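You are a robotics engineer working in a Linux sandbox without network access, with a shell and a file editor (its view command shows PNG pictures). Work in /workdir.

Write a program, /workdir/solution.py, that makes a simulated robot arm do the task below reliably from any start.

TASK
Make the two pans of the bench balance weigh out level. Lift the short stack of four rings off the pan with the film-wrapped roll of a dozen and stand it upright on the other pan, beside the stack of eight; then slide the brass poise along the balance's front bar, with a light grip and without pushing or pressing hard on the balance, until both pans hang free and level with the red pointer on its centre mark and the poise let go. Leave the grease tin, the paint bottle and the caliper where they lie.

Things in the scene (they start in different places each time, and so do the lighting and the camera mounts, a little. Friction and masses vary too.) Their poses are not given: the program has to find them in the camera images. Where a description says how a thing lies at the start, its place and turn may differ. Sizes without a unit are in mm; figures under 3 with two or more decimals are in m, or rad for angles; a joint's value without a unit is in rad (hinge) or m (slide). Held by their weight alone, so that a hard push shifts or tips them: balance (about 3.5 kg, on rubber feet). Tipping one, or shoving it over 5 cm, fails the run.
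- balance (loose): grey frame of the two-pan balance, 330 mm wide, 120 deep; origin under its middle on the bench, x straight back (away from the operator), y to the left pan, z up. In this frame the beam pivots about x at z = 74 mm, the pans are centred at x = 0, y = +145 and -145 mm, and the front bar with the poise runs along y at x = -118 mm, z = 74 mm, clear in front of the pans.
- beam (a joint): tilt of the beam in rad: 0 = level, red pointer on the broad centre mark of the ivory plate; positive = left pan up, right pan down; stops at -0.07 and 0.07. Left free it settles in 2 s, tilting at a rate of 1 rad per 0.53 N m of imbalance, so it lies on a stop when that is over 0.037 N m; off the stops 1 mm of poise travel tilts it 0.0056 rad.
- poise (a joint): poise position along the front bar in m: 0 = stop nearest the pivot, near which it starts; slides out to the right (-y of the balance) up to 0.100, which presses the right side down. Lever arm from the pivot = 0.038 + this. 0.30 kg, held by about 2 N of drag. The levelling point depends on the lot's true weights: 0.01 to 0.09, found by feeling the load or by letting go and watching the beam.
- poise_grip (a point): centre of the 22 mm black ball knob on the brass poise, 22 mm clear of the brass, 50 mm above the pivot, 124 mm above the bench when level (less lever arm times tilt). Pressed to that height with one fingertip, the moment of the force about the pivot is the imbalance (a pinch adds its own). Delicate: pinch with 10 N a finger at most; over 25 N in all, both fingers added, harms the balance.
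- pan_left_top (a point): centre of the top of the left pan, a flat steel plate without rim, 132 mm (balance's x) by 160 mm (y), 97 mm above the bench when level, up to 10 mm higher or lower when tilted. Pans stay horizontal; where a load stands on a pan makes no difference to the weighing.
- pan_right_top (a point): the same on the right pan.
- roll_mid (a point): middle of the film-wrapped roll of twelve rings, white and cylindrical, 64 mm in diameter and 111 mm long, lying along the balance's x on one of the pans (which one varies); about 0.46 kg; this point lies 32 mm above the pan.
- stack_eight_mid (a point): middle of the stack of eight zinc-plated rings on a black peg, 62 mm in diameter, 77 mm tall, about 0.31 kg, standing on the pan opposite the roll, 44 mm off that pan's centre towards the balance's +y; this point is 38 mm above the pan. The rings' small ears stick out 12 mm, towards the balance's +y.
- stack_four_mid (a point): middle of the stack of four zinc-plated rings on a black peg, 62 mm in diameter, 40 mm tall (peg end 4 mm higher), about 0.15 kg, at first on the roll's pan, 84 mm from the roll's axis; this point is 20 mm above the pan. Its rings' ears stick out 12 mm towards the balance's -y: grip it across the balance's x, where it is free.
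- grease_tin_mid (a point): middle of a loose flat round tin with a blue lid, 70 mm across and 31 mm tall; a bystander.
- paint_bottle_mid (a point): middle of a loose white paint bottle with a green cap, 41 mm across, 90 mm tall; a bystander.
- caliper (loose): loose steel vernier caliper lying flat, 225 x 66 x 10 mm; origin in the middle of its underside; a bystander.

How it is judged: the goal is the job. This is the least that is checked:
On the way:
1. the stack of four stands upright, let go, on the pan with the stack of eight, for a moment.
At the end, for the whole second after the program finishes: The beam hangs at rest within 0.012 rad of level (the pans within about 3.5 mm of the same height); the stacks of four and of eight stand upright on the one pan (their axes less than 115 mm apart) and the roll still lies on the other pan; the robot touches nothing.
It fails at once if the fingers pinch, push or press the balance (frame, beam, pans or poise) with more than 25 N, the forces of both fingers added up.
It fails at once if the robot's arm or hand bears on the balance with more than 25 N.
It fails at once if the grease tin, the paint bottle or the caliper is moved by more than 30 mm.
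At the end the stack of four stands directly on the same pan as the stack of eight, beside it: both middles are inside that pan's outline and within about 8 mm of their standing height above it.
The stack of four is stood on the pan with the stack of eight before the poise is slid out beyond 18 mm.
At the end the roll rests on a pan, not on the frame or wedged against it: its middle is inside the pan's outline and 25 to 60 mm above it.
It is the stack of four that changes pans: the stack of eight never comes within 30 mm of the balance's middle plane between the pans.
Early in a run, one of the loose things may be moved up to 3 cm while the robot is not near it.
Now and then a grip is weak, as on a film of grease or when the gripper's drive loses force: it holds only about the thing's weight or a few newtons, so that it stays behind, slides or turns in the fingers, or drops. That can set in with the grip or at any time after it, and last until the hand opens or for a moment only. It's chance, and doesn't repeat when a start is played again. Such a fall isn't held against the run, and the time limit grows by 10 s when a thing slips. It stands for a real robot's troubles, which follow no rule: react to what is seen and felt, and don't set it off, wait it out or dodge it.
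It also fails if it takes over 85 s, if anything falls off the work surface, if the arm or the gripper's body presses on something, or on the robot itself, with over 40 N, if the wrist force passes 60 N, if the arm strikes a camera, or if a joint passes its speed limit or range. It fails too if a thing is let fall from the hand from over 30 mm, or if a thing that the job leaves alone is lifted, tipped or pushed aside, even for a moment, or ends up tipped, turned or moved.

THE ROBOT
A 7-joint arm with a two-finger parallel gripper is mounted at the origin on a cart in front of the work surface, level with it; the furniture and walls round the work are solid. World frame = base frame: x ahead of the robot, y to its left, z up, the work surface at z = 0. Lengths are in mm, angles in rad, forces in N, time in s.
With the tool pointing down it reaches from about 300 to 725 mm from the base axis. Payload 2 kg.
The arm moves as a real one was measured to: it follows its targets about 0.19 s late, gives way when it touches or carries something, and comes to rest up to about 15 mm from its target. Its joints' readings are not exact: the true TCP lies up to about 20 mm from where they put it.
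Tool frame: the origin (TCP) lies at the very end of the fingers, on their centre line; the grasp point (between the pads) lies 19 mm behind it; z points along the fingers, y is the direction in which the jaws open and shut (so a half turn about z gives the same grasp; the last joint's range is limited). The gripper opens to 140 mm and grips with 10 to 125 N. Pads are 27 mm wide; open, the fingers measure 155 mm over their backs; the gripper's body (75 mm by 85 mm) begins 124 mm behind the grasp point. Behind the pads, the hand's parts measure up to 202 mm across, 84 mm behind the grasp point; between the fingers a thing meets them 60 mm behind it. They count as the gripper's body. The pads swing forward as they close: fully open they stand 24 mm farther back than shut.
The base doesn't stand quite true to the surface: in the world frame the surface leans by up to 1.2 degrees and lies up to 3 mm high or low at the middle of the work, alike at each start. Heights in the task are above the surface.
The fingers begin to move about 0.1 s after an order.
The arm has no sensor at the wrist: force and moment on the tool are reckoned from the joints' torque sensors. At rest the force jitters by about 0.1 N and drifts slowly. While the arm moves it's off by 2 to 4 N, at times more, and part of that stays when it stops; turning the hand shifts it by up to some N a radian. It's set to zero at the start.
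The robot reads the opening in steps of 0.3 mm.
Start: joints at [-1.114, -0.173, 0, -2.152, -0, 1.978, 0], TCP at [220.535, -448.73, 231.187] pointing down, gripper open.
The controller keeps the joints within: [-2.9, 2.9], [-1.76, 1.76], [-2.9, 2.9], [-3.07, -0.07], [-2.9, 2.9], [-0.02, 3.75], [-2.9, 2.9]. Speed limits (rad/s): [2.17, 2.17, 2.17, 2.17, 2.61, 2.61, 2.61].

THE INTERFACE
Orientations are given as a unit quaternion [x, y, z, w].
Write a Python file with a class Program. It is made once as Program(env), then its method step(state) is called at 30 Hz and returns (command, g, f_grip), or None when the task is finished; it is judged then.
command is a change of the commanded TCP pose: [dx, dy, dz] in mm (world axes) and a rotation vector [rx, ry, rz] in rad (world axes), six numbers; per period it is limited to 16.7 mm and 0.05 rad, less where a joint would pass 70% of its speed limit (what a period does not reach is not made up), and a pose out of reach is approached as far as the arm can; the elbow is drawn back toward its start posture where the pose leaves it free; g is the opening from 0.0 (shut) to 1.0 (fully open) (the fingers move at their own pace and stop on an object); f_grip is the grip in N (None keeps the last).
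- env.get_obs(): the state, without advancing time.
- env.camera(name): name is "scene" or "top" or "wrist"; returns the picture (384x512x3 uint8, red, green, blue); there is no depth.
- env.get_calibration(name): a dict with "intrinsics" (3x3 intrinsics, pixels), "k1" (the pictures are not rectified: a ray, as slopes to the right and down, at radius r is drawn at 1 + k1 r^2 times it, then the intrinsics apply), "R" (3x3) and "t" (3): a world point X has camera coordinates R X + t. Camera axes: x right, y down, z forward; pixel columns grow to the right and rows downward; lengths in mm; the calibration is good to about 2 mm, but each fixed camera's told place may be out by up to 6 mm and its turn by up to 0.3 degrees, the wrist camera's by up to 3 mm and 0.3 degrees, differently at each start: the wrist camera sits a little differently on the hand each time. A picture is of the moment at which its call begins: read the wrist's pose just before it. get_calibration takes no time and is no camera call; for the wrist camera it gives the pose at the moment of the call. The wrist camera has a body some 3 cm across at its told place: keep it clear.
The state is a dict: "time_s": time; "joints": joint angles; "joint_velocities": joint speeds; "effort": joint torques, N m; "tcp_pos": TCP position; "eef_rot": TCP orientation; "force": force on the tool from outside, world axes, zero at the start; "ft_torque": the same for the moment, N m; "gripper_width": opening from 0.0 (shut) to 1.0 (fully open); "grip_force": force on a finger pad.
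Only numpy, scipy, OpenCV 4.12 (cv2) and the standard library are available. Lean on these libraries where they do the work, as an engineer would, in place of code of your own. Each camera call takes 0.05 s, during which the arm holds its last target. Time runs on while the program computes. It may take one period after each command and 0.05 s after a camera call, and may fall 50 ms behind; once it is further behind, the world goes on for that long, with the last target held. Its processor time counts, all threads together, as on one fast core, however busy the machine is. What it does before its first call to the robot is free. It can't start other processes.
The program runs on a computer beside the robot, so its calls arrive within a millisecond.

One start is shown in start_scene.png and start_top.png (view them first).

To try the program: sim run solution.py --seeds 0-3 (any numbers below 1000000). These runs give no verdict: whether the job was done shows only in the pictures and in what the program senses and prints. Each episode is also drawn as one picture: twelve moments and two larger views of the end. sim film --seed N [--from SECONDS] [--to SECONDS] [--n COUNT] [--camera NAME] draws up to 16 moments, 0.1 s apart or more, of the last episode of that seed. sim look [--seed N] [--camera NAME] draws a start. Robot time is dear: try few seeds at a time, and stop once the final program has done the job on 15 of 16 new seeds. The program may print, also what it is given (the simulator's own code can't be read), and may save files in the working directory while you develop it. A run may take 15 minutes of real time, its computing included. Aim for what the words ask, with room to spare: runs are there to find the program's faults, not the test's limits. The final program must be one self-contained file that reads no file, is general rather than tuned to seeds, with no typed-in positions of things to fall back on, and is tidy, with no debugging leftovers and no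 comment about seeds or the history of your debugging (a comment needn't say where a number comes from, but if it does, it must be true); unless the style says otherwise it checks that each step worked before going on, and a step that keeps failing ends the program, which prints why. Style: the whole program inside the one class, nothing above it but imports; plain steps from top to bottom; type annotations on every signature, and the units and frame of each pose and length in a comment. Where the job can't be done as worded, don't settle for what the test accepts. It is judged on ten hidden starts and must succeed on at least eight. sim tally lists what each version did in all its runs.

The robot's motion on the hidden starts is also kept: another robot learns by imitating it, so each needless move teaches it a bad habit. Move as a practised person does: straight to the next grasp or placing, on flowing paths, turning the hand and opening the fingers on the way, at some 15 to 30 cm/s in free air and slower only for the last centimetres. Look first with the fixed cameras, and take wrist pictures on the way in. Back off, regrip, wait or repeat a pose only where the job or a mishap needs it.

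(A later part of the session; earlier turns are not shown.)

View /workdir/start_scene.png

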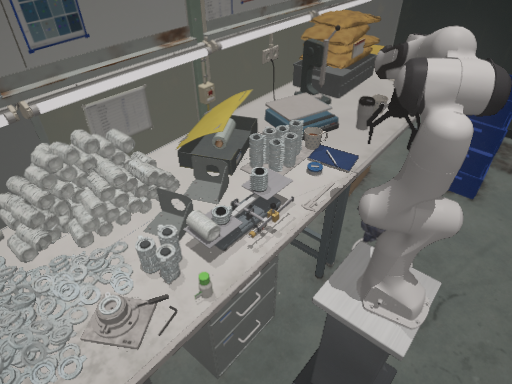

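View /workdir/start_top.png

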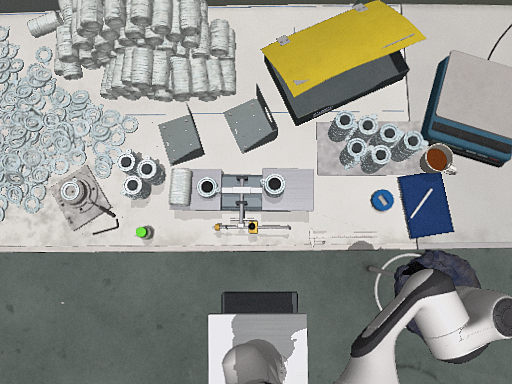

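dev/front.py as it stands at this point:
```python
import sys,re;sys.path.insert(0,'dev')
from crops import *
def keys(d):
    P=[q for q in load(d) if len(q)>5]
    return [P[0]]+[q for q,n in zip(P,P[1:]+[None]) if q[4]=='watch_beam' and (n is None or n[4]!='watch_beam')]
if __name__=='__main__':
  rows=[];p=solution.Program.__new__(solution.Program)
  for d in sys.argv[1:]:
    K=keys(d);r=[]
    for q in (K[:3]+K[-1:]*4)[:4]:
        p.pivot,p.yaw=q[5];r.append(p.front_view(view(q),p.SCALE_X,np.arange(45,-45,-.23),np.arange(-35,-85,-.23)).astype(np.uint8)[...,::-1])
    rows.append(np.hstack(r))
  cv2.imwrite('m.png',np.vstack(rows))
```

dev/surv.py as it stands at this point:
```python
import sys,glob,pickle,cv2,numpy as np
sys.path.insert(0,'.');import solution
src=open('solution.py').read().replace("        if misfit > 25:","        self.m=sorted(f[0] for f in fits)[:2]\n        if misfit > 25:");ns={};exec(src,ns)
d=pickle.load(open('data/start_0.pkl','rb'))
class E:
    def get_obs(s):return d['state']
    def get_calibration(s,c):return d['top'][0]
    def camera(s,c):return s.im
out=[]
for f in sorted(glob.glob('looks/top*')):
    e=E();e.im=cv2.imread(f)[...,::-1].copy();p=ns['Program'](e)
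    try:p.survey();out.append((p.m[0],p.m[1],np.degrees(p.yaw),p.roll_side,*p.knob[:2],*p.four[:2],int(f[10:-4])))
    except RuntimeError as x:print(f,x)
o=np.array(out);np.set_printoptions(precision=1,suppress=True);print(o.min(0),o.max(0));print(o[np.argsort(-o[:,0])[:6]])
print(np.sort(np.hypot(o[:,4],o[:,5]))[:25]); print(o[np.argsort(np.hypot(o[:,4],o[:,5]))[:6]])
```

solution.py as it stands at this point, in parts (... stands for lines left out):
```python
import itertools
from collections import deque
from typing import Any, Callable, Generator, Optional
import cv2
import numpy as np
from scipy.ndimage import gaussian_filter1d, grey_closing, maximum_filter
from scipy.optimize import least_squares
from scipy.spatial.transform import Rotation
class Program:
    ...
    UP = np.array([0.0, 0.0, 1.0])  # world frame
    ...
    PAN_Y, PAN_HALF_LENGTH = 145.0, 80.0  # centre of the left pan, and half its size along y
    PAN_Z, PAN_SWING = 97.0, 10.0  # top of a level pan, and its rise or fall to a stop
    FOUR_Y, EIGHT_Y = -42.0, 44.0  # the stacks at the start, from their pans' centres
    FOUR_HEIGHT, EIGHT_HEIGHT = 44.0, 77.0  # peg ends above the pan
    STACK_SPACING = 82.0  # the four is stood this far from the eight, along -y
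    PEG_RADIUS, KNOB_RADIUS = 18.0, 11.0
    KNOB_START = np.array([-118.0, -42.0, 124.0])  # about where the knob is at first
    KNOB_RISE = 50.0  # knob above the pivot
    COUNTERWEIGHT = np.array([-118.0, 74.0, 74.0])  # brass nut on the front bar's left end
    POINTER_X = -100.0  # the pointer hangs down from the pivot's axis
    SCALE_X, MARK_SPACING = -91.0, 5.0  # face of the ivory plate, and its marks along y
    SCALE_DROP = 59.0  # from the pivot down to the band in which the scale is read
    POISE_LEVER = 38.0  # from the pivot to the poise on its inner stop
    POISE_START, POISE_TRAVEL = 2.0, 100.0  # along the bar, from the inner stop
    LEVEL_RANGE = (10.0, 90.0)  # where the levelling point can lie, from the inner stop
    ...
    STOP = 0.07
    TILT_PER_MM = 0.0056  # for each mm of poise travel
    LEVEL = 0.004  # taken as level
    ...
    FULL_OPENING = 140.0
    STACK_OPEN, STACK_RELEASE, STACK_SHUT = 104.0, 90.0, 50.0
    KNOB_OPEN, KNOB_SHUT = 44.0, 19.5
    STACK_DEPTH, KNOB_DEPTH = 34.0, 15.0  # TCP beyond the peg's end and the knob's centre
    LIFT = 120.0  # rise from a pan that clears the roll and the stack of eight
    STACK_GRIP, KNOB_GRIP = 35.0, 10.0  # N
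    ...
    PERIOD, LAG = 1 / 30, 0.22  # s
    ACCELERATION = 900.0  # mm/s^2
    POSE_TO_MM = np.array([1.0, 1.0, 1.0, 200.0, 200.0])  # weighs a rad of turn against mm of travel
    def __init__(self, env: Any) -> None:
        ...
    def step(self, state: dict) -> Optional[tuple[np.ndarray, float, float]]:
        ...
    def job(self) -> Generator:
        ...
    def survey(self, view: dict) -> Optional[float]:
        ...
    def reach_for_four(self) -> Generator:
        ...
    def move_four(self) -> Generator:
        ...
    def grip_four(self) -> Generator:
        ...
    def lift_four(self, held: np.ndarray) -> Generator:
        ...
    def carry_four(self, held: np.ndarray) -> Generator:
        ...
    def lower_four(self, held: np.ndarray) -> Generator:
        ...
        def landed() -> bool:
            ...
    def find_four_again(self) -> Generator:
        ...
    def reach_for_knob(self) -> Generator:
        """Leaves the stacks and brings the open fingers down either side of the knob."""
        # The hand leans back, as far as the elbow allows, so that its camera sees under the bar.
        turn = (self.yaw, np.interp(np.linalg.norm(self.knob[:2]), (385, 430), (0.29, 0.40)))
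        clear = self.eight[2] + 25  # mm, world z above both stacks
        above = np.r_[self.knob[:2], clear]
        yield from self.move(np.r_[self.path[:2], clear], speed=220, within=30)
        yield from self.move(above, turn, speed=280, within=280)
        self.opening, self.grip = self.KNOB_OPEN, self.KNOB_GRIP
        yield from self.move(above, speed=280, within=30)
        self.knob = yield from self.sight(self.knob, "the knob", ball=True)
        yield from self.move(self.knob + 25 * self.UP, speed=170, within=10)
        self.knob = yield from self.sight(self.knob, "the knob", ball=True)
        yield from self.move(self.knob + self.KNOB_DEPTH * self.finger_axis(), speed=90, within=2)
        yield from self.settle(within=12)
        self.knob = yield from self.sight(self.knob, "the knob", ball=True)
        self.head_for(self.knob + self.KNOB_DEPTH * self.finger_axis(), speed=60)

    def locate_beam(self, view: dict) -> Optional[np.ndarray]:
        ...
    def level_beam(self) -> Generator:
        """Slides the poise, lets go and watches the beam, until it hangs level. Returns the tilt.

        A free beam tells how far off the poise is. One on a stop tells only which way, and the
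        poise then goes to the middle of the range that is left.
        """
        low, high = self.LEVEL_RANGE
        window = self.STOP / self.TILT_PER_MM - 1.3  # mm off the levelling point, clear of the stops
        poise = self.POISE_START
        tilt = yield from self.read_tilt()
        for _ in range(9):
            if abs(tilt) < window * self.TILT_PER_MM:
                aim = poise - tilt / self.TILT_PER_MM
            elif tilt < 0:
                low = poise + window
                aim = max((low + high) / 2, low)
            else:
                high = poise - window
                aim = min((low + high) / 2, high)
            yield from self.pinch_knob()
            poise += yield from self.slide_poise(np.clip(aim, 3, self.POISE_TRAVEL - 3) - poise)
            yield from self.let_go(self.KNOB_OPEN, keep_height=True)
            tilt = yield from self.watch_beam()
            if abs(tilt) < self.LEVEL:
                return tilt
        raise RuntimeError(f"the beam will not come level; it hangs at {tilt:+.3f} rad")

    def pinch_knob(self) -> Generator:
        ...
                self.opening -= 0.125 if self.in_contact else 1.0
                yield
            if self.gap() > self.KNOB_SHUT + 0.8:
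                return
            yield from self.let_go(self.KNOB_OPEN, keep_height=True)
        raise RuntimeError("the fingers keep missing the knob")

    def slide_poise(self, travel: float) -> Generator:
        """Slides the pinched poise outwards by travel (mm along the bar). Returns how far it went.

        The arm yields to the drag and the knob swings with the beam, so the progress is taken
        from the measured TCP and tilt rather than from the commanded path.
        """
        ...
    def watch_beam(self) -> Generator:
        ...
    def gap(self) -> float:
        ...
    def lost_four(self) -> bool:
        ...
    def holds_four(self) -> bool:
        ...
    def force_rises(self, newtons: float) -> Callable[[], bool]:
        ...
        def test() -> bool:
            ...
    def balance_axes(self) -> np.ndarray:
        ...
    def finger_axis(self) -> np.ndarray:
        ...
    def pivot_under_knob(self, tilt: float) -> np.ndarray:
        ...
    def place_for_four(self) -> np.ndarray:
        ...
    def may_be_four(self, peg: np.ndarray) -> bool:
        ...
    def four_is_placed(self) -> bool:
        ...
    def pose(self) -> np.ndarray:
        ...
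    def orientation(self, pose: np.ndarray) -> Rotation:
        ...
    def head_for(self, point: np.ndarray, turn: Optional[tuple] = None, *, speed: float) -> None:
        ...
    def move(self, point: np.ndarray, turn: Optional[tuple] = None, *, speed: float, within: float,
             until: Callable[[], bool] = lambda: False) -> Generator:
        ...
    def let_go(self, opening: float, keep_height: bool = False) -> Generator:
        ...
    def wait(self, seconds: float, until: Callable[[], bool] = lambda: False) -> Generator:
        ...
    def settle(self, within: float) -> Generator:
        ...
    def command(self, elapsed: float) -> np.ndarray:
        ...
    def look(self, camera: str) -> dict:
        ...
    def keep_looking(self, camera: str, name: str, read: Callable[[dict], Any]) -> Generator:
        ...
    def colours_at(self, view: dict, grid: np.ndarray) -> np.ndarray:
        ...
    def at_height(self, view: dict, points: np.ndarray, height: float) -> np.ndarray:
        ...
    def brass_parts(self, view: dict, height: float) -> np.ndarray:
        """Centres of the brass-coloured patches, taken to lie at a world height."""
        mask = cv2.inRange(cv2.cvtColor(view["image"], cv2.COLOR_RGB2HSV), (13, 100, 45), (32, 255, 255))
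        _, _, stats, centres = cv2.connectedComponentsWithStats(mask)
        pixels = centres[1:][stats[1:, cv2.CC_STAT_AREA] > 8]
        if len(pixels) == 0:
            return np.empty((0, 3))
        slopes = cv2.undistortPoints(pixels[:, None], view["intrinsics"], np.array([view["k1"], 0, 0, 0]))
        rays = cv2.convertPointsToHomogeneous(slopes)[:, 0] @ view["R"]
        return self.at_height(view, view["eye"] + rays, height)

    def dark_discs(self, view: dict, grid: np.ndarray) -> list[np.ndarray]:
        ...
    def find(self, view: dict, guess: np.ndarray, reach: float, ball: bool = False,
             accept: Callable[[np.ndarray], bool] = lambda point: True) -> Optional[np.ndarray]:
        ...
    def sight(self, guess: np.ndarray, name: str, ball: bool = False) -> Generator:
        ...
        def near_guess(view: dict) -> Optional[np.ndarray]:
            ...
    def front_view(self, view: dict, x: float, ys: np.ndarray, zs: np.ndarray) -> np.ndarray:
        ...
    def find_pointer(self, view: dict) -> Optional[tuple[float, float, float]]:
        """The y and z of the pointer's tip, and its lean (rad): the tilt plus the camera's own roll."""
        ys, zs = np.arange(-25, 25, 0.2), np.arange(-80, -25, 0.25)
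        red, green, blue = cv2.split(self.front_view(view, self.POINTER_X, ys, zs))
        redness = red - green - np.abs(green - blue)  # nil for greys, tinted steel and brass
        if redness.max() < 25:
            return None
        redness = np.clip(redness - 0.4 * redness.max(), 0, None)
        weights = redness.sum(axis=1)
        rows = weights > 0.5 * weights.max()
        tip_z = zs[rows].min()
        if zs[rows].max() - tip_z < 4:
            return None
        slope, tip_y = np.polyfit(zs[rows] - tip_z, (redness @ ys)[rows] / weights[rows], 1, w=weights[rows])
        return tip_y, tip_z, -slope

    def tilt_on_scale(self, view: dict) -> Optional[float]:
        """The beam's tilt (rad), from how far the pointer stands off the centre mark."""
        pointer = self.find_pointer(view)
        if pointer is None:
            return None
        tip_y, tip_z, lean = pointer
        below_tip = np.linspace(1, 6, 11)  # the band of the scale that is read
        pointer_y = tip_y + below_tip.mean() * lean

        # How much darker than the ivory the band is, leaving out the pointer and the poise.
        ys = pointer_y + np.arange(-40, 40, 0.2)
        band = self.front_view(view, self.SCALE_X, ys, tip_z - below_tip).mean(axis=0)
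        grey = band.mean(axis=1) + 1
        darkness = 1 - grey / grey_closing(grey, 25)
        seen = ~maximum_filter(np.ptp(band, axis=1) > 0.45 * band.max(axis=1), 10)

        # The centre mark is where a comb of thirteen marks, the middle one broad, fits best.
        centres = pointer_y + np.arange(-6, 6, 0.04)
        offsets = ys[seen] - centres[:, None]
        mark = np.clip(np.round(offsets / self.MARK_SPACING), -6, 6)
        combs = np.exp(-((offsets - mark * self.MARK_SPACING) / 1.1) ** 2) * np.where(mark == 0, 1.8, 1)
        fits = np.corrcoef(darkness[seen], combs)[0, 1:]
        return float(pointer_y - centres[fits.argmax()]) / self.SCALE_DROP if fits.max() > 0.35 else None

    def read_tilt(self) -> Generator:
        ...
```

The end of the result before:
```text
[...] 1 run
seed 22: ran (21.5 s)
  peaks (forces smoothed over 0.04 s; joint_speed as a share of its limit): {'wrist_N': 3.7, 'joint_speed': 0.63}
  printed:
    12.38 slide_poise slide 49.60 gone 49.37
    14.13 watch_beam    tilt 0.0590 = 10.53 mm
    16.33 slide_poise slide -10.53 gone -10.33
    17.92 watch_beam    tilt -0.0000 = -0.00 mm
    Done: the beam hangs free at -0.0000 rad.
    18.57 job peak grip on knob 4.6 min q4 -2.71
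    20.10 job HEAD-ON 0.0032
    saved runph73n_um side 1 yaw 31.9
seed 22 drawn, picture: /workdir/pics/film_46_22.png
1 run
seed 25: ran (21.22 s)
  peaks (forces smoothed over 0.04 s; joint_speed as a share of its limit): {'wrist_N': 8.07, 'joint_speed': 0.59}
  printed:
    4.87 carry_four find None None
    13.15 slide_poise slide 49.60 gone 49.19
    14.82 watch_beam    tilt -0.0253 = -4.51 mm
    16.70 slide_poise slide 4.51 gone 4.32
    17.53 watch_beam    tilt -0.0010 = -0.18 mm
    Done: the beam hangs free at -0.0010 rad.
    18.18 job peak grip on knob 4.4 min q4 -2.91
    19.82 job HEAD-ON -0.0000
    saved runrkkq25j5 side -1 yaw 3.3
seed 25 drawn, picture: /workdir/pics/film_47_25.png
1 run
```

```bash
cd /workdir; python3 dev/front.py run9l2jp3wd run6dfl1gy4 runlzj3d1ns runrkkq25j5; python3 - <<'E'
import sys;sys.path.insert(0,'dev')
from front import *
np.set_printoptions(precision=2,suppress=True)
p=solution.Program.__new__(solution.Program)
for d in 'run9l2jp3wd run6dfl1gy4 runlzj3d1ns runrkkq25j5 runph73n_um'.split():
    for q in keys(d)[:2]:
        p.pivot,p.yaw=q[5];e=p.balance_axes()@(view(q)['eye']-p.pivot);print(d,e,np.degrees(np.arctan2(-118-e[0],e[2])).round(1),q[1]['joints'][3].round(2),np.hypot(*q[1]['tcp_pos'][:2]).round())
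E
```

View /workdir/m.png

```text
run9l2jp3wd [-257.86  -29.9   233.17] 31.0 -2.84 437.0
run9l2jp3wd [-256.41  -29.73  229.26] 31.1 -2.84 438.0
run6dfl1gy4 [-273.58  -33.15  218.47] 35.5 -2.96 433.0
run6dfl1gy4 [-268.95  -77.51  217.25] 34.8 -2.92 446.0
runlzj3d1ns [-275.7   -35.31  218.61] 35.8 -2.89 434.0
runlzj3d1ns [-275.04  -84.27  215.27] 36.1 -2.79 464.0
runrkkq25j5 [-274.66  -38.23  216.19] 35.9 -2.9 452.0
runrkkq25j5 [-271.07  -79.25  215.32] 35.4 -2.85 468.0
runph73n_um [-276.28  -31.13  216.41] 36.2 -2.71 480.0
runph73n_um [-275.89  -79.58  214.86] 36.3 -2.58 516.0
```

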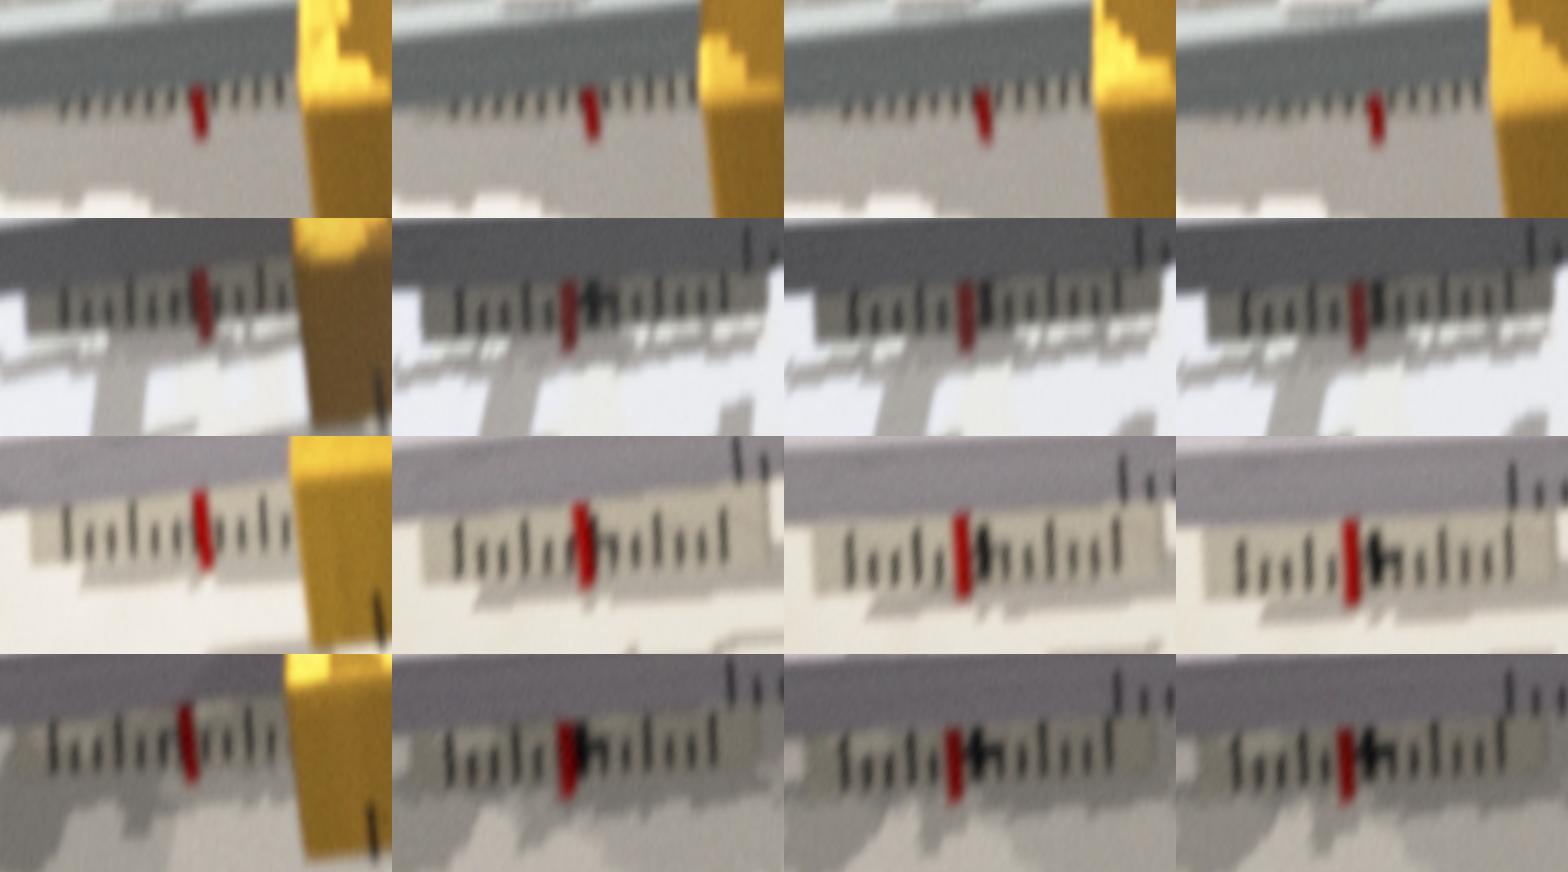

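```bash
cd /workdir; python3 - <<'E'
s=open('solution.py').read()
def rep(a,b):
    global s
    assert s.count(a)==1,a
    s=s.replace(a,b)
rep("(385, 430), (0.29, 0.40)","(400, 425), (0.35, 0.40)")
rep("redness.max() < 25","redness.max() < 15")
rep("(13, 100, 45)","(13, 90, 45)")
rep("""        seen = ~maximum_filter(np.ptp(band, axis=1) > 0.45 * band.max(axis=1), 10)
""","""        saturation = np.ptp(band, axis=1) / (band.max(axis=1) + 1)
        seen = ~maximum_filter(saturation > np.median(saturation) + 0.17, 9)
""")
rep("pointer_y + np.arange(-6, 6, 0.04)","pointer_y + np.arange(-1.2, 1.2, 0.008) * self.STOP * self.SCALE_DROP")
open('solution.py','w').write(s)
E
cat > dev/t4.py <<'E'
import sys,itertools,time;sys.path.insert(0,'dev')
from front import *
src=open('solution.py').read().replace("        return float(pointer_y - c","        self.q=(fits.max(),fits.max()-fits[abs(centres-centres[fits.argmax()])>2].max())\n        return float(pointer_y - c")
ns={};exec(src,ns);p=ns['Program'].__new__(ns['Program']);np.set_printoptions(precision=4,suppress=True,linewidth=170)
for d in sys.argv[1:]:
    P=[q for q in load(d) if len(q)>5];Q=[];out=[]
    for k,g in itertools.groupby(P,lambda q:q[4]):
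        r=[]
        for q in g:
            p.pivot,p.yaw=q[5];t=p.tilt_on_scale(view(q));r.append(np.nan if t is None else t);Q.append(p.q)
        if k!='slide_poise':out.append(np.mean(r[-4:]))
    print(d,np.min(Q,0),np.array(out))
E
python3 dev/t4.py runi9i6sfnt runp09ik5nf runfmy7wene runah6zyqnc runufi174j0 run8ed78jj5 runivicxfap run6dfl1gy4 run98h1nhp4 runwh__zomi runlzj3d1ns runph73n_um runrkkq25j5 run9l2jp3wd
python3 - <<'E'
import sys,glob,pickle,cv2,numpy as np
sys.path.insert(0,'.');import solution
d=pickle.load(open('data/start_0.pkl','rb'));c=d['top'][0];p=solution.Program.__new__(solution.Program);n=0
for f in glob.glob('looks/top*'):
    n+=p.survey(dict(c,eye=-c['R'].T@c['t'],image=cv2.imread(f)[...,::-1].copy())) is not None and -0.25<p.yaw<0.62
print(n)
E
```

```text
runi9i6sfnt [0.4903 0.0925] [-0.075  -0.063   0.0006]
runp09ik5nf [0.5649 0.1361] [-0.0734 -0.0711  0.0445  0.001 ]
runfmy7wene [0.5923 0.1904] [-0.0722  0.0204 -0.0006]
runah6zyqnc [0.618  0.1981] [-0.0689  0.0228 -0.0043]
runufi174j0 [0.551  0.2346] [-0.0672 -0.0157 -0.0004  0.0021]
run8ed78jj5 [0.5731 0.1416] [-0.0722  0.0644 -0.0442 -0.0048 -0.0034]
runivicxfap [0.6597 0.1757] [-0.0666 -0.0683  0.0162 -0.0035 -0.0053]
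run6dfl1gy4 [0.6005 0.1496] [-0.0762  0.0204 -0.0003  0.0004]
run98h1nhp4 [0.6268 0.154 ] [-0.0734 -0.0325 -0.002  -0.0028]
runwh__zomi [0.6305 0.1642] [-0.0739  0.0088  0.0062  0.0004 -0.0014]
runlzj3d1ns [0.5991 0.1793] [-0.0666 -0.0601 -0.0071  0.0031 -0.0006]
runph73n_um [0.5279 0.1809] [-0.0644  0.0589  0.0001  0.0034]
runrkkq25j5 [0.6588 0.1722] [-0.07   -0.0252 -0.0011 -0.    ]
run9l2jp3wd [0.3543 0.0011] [ 0.0185 -0.0057 -0.0064  0.0178  0.0176 -0.0039  0.0186 -0.0015  0.0155  0.0179]
84
```

```bash
cd /workdir; python3 - <<'E'
s=open('solution.py').read()
a="""        return float(pointer_y - centres[fits.argmax()]) / self.SCALE_DROP if fits.max() > 0.35 else None
"""
assert a in s
s=s.replace(a,"""        centre = centres[fits.argmax()]
        rival = fits[np.abs(centres - centre) > self.MARK_SPACING / 2].max()  # the comb off by one mark
        if not fits.max() > max(0.45, rival + 0.06):
            return None
        return float(pointer_y - centre) / self.SCALE_DROP
""")
open('solution.py','w').write(s)
E
cat > dev/t5.py <<'E'
import sys;sys.path.insert(0,'dev')
from front import *
p=solution.Program.__new__(solution.Program)
for d in sys.argv[1:]:
    r=[]
    for q in load(d):
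        if len(q)>5:p.pivot,p.yaw=q[5];r.append(p.tilt_on_scale(view(q)))
    print(d,len(r),'rejected',sum(x is None for x in r))
E
python3 dev/t5.py runi9i6sfnt runp09ik5nf runfmy7wene runah6zyqnc runufi174j0 run8ed78jj5 runivicxfap run6dfl1gy4 run98h1nhp4 runwh__zomi runlzj3d1ns runph73n_um runrkkq25j5 run9l2jp3wd; sim run solution.py --seeds 1000-1003
```

```text
runi9i6sfnt 81 rejected 0
runp09ik5nf 114 rejected 0
runfmy7wene 71 rejected 0
runah6zyqnc 79 rejected 0
runufi174j0 87 rejected 0
run8ed78jj5 119 rejected 0
runivicxfap 120 rejected 0
run6dfl1gy4 85 rejected 0
run98h1nhp4 67 rejected 0
runwh__zomi 126 rejected 0
runlzj3d1ns 121 rejected 0
runph73n_um 76 rejected 0
runrkkq25j5 71 rejected 0
run9l2jp3wd 111 rejected 108
seed 1000: ran (19.52 s)
  peaks (forces smoothed over 0.04 s; joint_speed as a share of its limit): {'wrist_N': 5.38, 'joint_speed': 0.61}
  printed:
    Done: the beam hangs free at -0.0006 rad.
seed 1001: ran (21.98 s)
  peaks (forces smoothed over 0.04 s; joint_speed as a share of its limit): {'wrist_N': 6.23, 'joint_speed': 0.63}
  printed:
    Done: the beam hangs free at -0.0008 rad.
seed 1002: ran (25.3 s)
  peaks (forces smoothed over 0.04 s; joint_speed as a share of its limit): {'wrist_N': 6.36, 'joint_speed': 0.46}
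  printed:
    Done: the beam hangs free at -0.0000 rad.
seed 1003: ran (23.07 s)
  peaks (forces smoothed over 0.04 s; joint_speed as a share of its limit): {'wrist_N': 6.73, 'joint_speed': 0.65}
  printed:
    Done: the beam hangs free at -0.0007 rad.
seed 1000 drawn, picture: /workdir/pics/film_51_1000.png
seed 1001 drawn, picture: /workdir/pics/film_51_1001.png
seed 1002 drawn, picture: /workdir/pics/film_51_1002.png
seed 1003 drawn, picture: /workdir/pics/film_51_1003.png
4 run
```

```bash
cd /workdir; sim run solution.py --seeds 1004-1015 | grep -v -E "printed:|drawn" | sed 's/peaks (.*limit)//'; python3 - <<'E'
import cv2,glob,numpy as np
for k,seeds in enumerate((range(1000,1008),range(1008,1016))):
    T=[]
    for s in seeds:
        im=cv2.imread(sorted(glob.glob(f'pics/film_*_{s}.png'))[-1])
        t=np.hstack([im[800:1040,130:560],cv2.resize(im[790:990,720:1090],(370*240//200,240))[:,:370]])
        T.append(cv2.putText(t.copy(),str(s),(5,20),0,.7,(0,0,255),2))
    cv2.imwrite(f'e{k}.png',np.vstack([np.hstack(T[i:i+2]) for i in range(0,8,2)]))
E
```

View /workdir/e0.png

View /workdir/e1.png

```text
seed 1004: ran (30.82 s)
  : {'wrist_N': 7.5, 'joint_speed': 0.49}
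    Done: the beam hangs free at +0.0014 rad.
seed 1005: ran (19.45 s)
  : {'wrist_N': 4.78, 'joint_speed': 0.43}
    Done: the beam hangs free at -0.0021 rad.
seed 1006: ran (20.12 s)
  : {'wrist_N': 6.1, 'joint_speed': 0.65}
    Done: the beam hangs free at -0.0006 rad.
seed 1007: ran (27.72 s, 0.05 s of it while the program computed)
  : {'wrist_N': 6.16, 'joint_speed': 0.52}
    Done: the beam hangs free at +0.0008 rad.
seed 1008: ran (22.95 s)
  : {'wrist_N': 4.11, 'joint_speed': 0.55}
    Done: the beam hangs free at +0.0013 rad.
seed 1009: ran (21.08 s)
  : {'wrist_N': 4.16, 'joint_speed': 0.52}
    Done: the beam hangs free at +0.0024 rad.
seed 1010: ran (23.07 s)
  : {'wrist_N': 5.12, 'joint_speed': 0.57}
    Done: the beam hangs free at -0.0024 rad.
seed 1011: ran (20.33 s, 0.05 s of it while the program computed)
  : {'wrist_N': 3.94, 'joint_speed': 0.45}
    Done: the beam hangs free at -0.0015 rad.
seed 1012: ran (23.4 s)
  : {'wrist_N': 5.22, 'joint_speed': 0.54}
    Done: the beam hangs free at -0.0004 rad.
seed 1013: ran (26.5 s)
  : {'wrist_N': 5.56, 'joint_speed': 0.6}
    Done: the beam hangs free at +0.0013 rad.
seed 1014: ran (19.65 s)
  : {'wrist_N': 3.44, 'joint_speed': 0.64}
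    Done: the beam hangs free at +0.0003 rad.
seed 1015: ran (20.27 s)
  : {'wrist_N': 5.43, 'joint_speed': 0.55}
    Done: the beam hangs free at -0.0020 rad.
12 run
```

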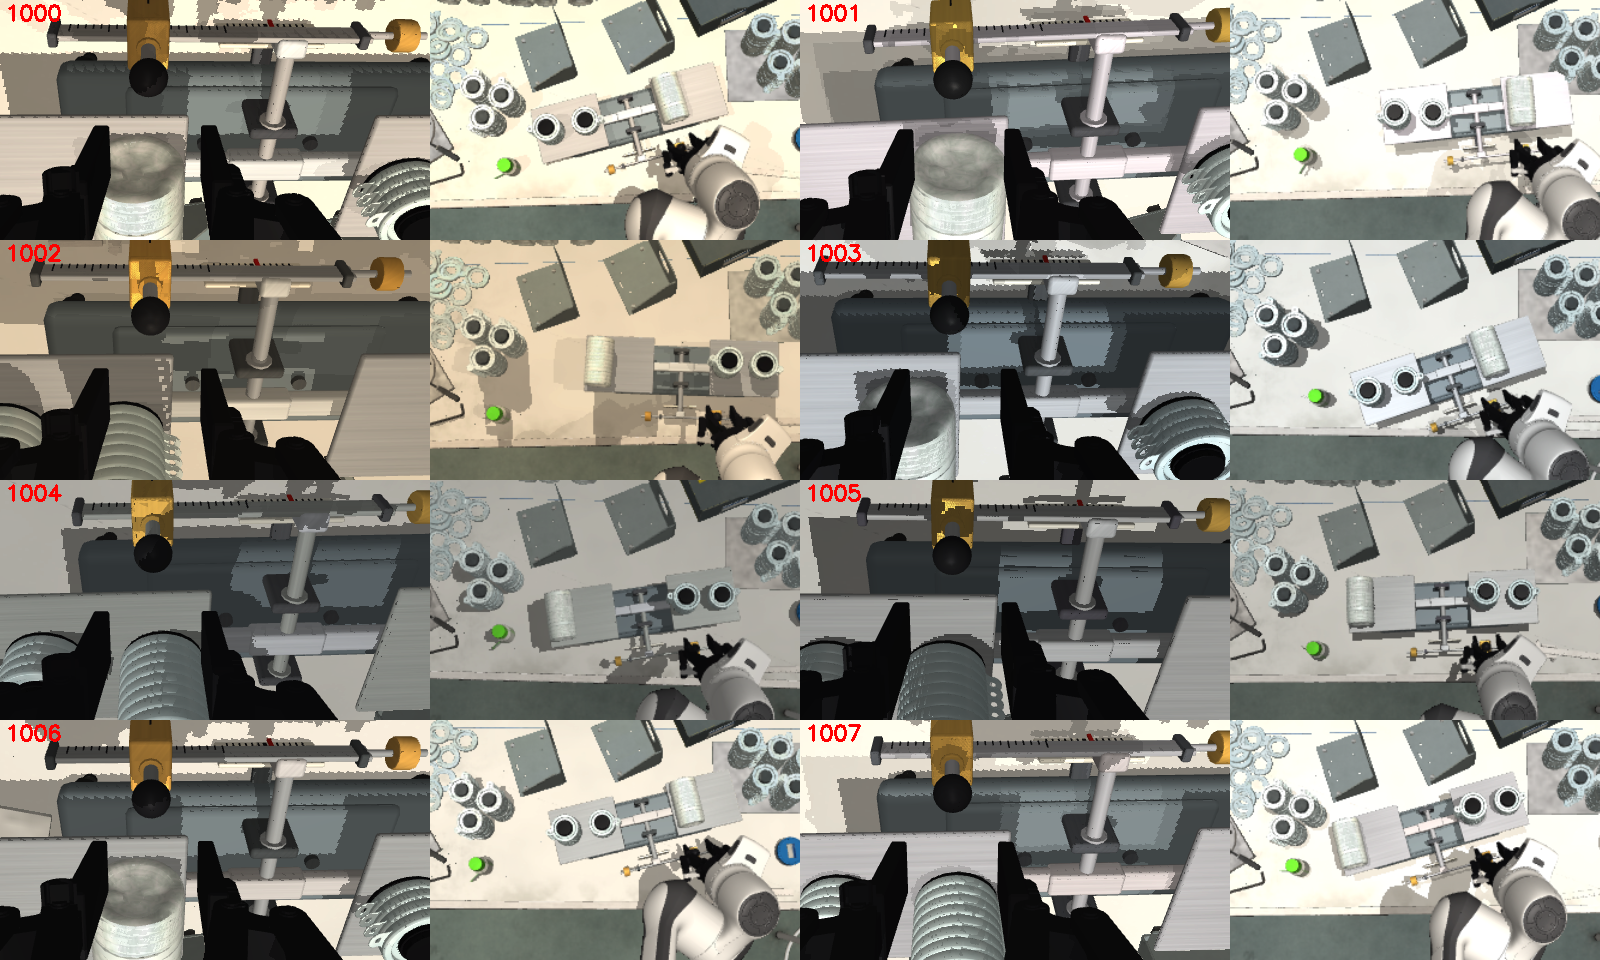

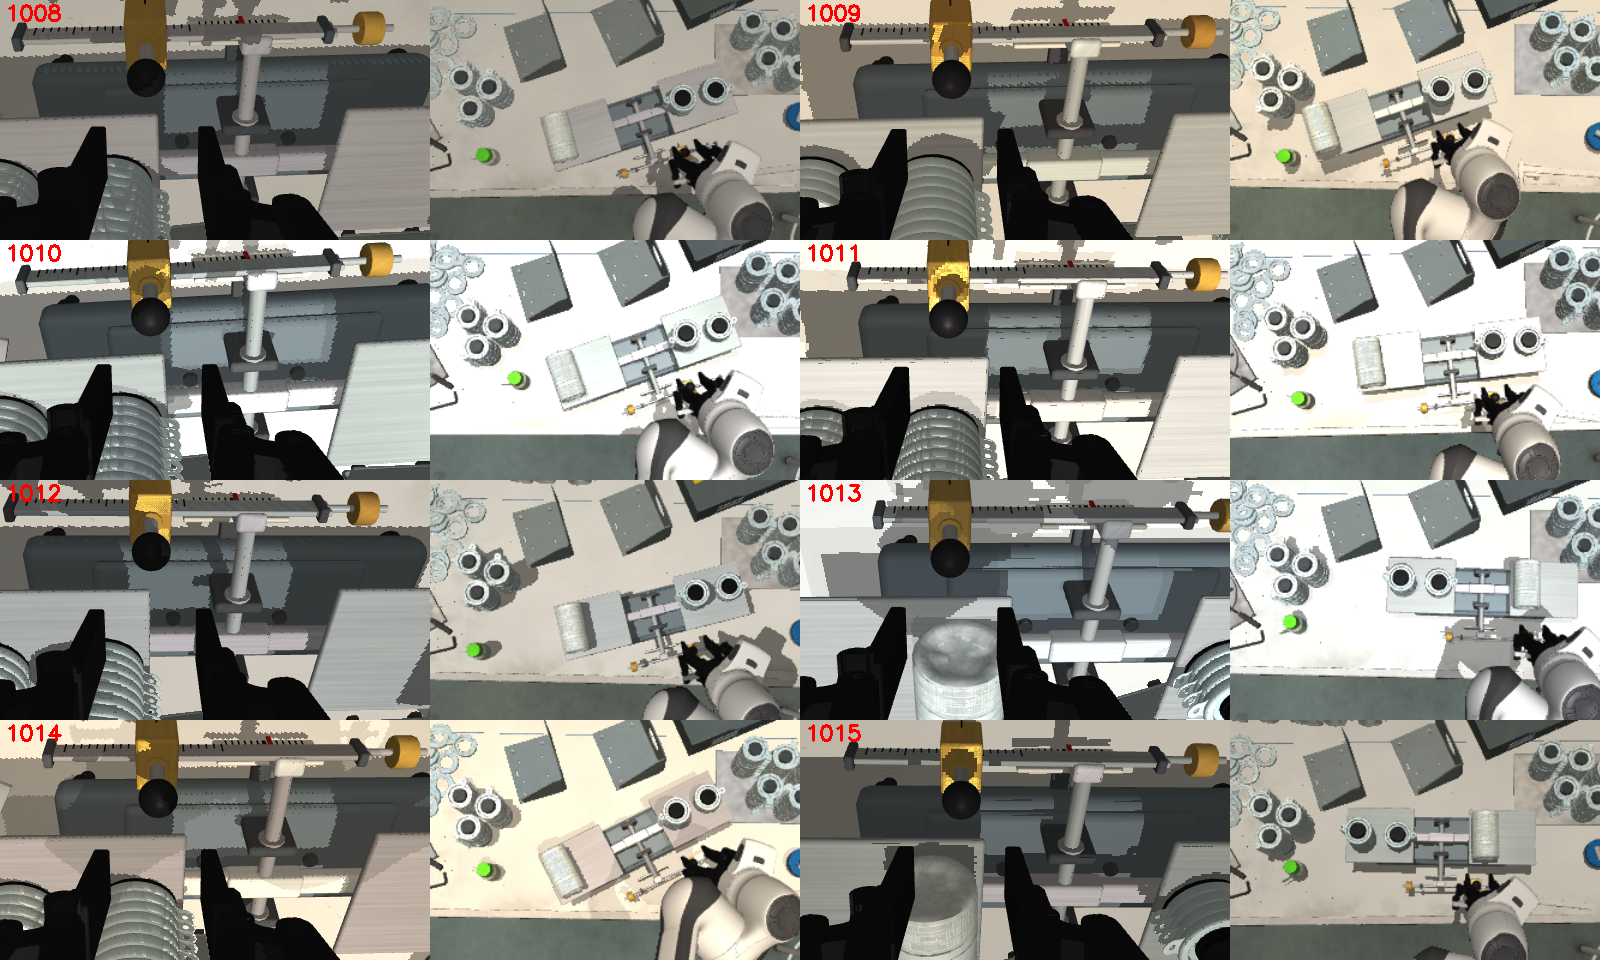

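```bash
cd /workdir; sim film --seed 1004 --from 2 --to 30 --n 16 --camera wrist; sim tally | tail -8; awk 'length>115' solution.py | wc -l; python3 -m pyflakes solution.py 2>&1 | head -3; rm -rf data looks m.png m1.png z.png e0.png e1.png __pycache__; ls -t pics | head -1
```

```text
picture: /workdir/pics/part_2_1004.png
version 10, dev/fault.py: 1 runs, on seeds 12; peak wrist force 6 N, highest fall 0 mm, largest shift of a thing to be left alone 0 mm
version 11, dev/fault.py: 2 runs, on seeds 13,15; peak wrist force 21 N, highest fall 5 mm, largest shift of a thing to be left alone 0 mm
version 12, dev/fault.py: 1 runs, on seeds 14; peak wrist force 5 N, highest fall 41 mm, largest shift of a thing to be left alone 0 mm
version 13, dev/fault.py: 1 runs, on seeds 16; peak wrist force 5 N, highest fall 4 mm, largest shift of a thing to be left alone 0 mm
version 14, dev/fault.py: 2 runs, on seeds 17,24; peak wrist force 6 N, highest fall 103 mm, largest shift of a thing to be left alone 0 mm
version 15, dev/fault.py: 1 runs, on seeds 110; peak wrist force 4 N, highest fall 0 mm, largest shift of a thing to be left alone 0 mm
version 16, dev/wrap.py: 3 runs, on seeds 22,25,156; peak wrist force 8 N, highest fall 0 mm, largest shift of a thing to be left alone 0 mm
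version 17, solution.py as it stands: 16 runs, on seeds 1000-1015; peak wrist force 8 N, highest fall 0 mm, largest shift of a thing to be left alone 0 mm
0
part_2_1004.png
```

View /workdir/pics/part_2_1004.png

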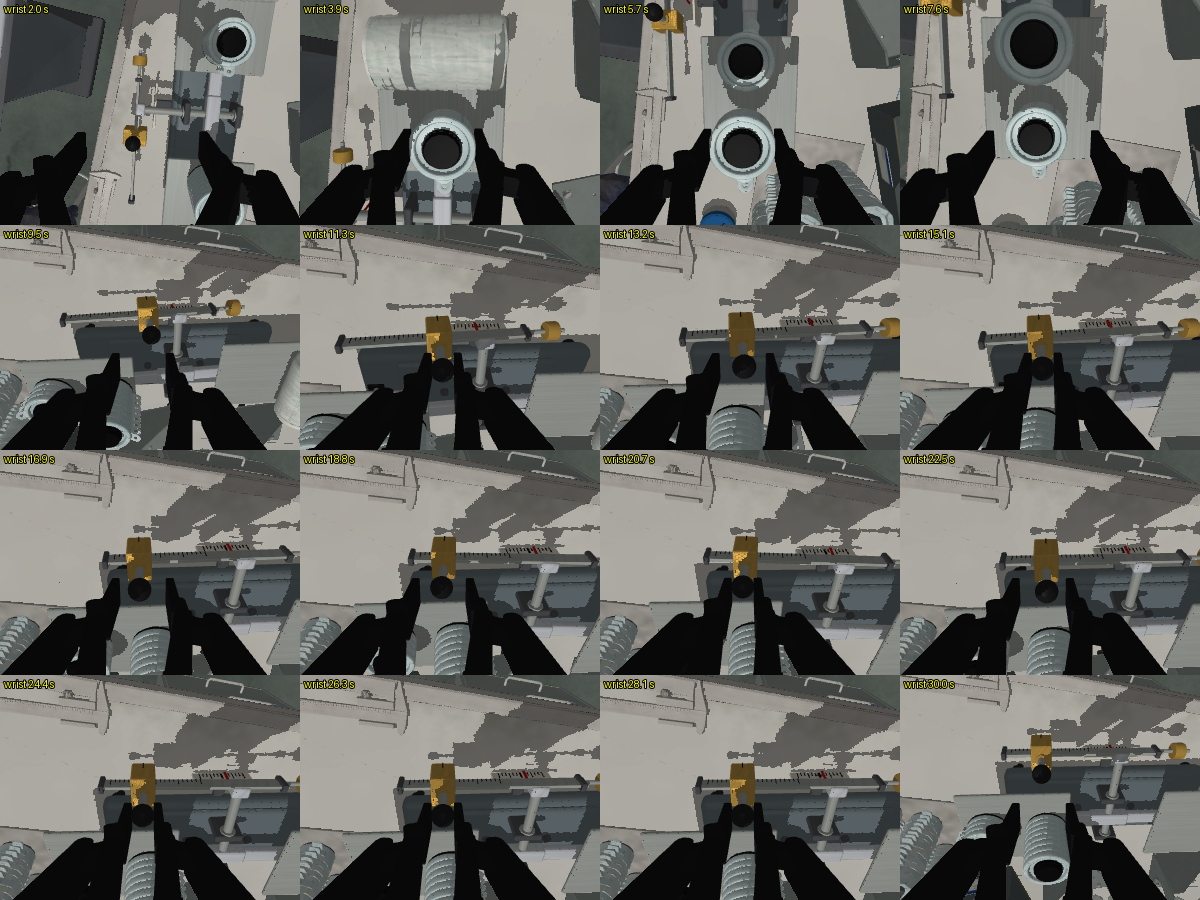

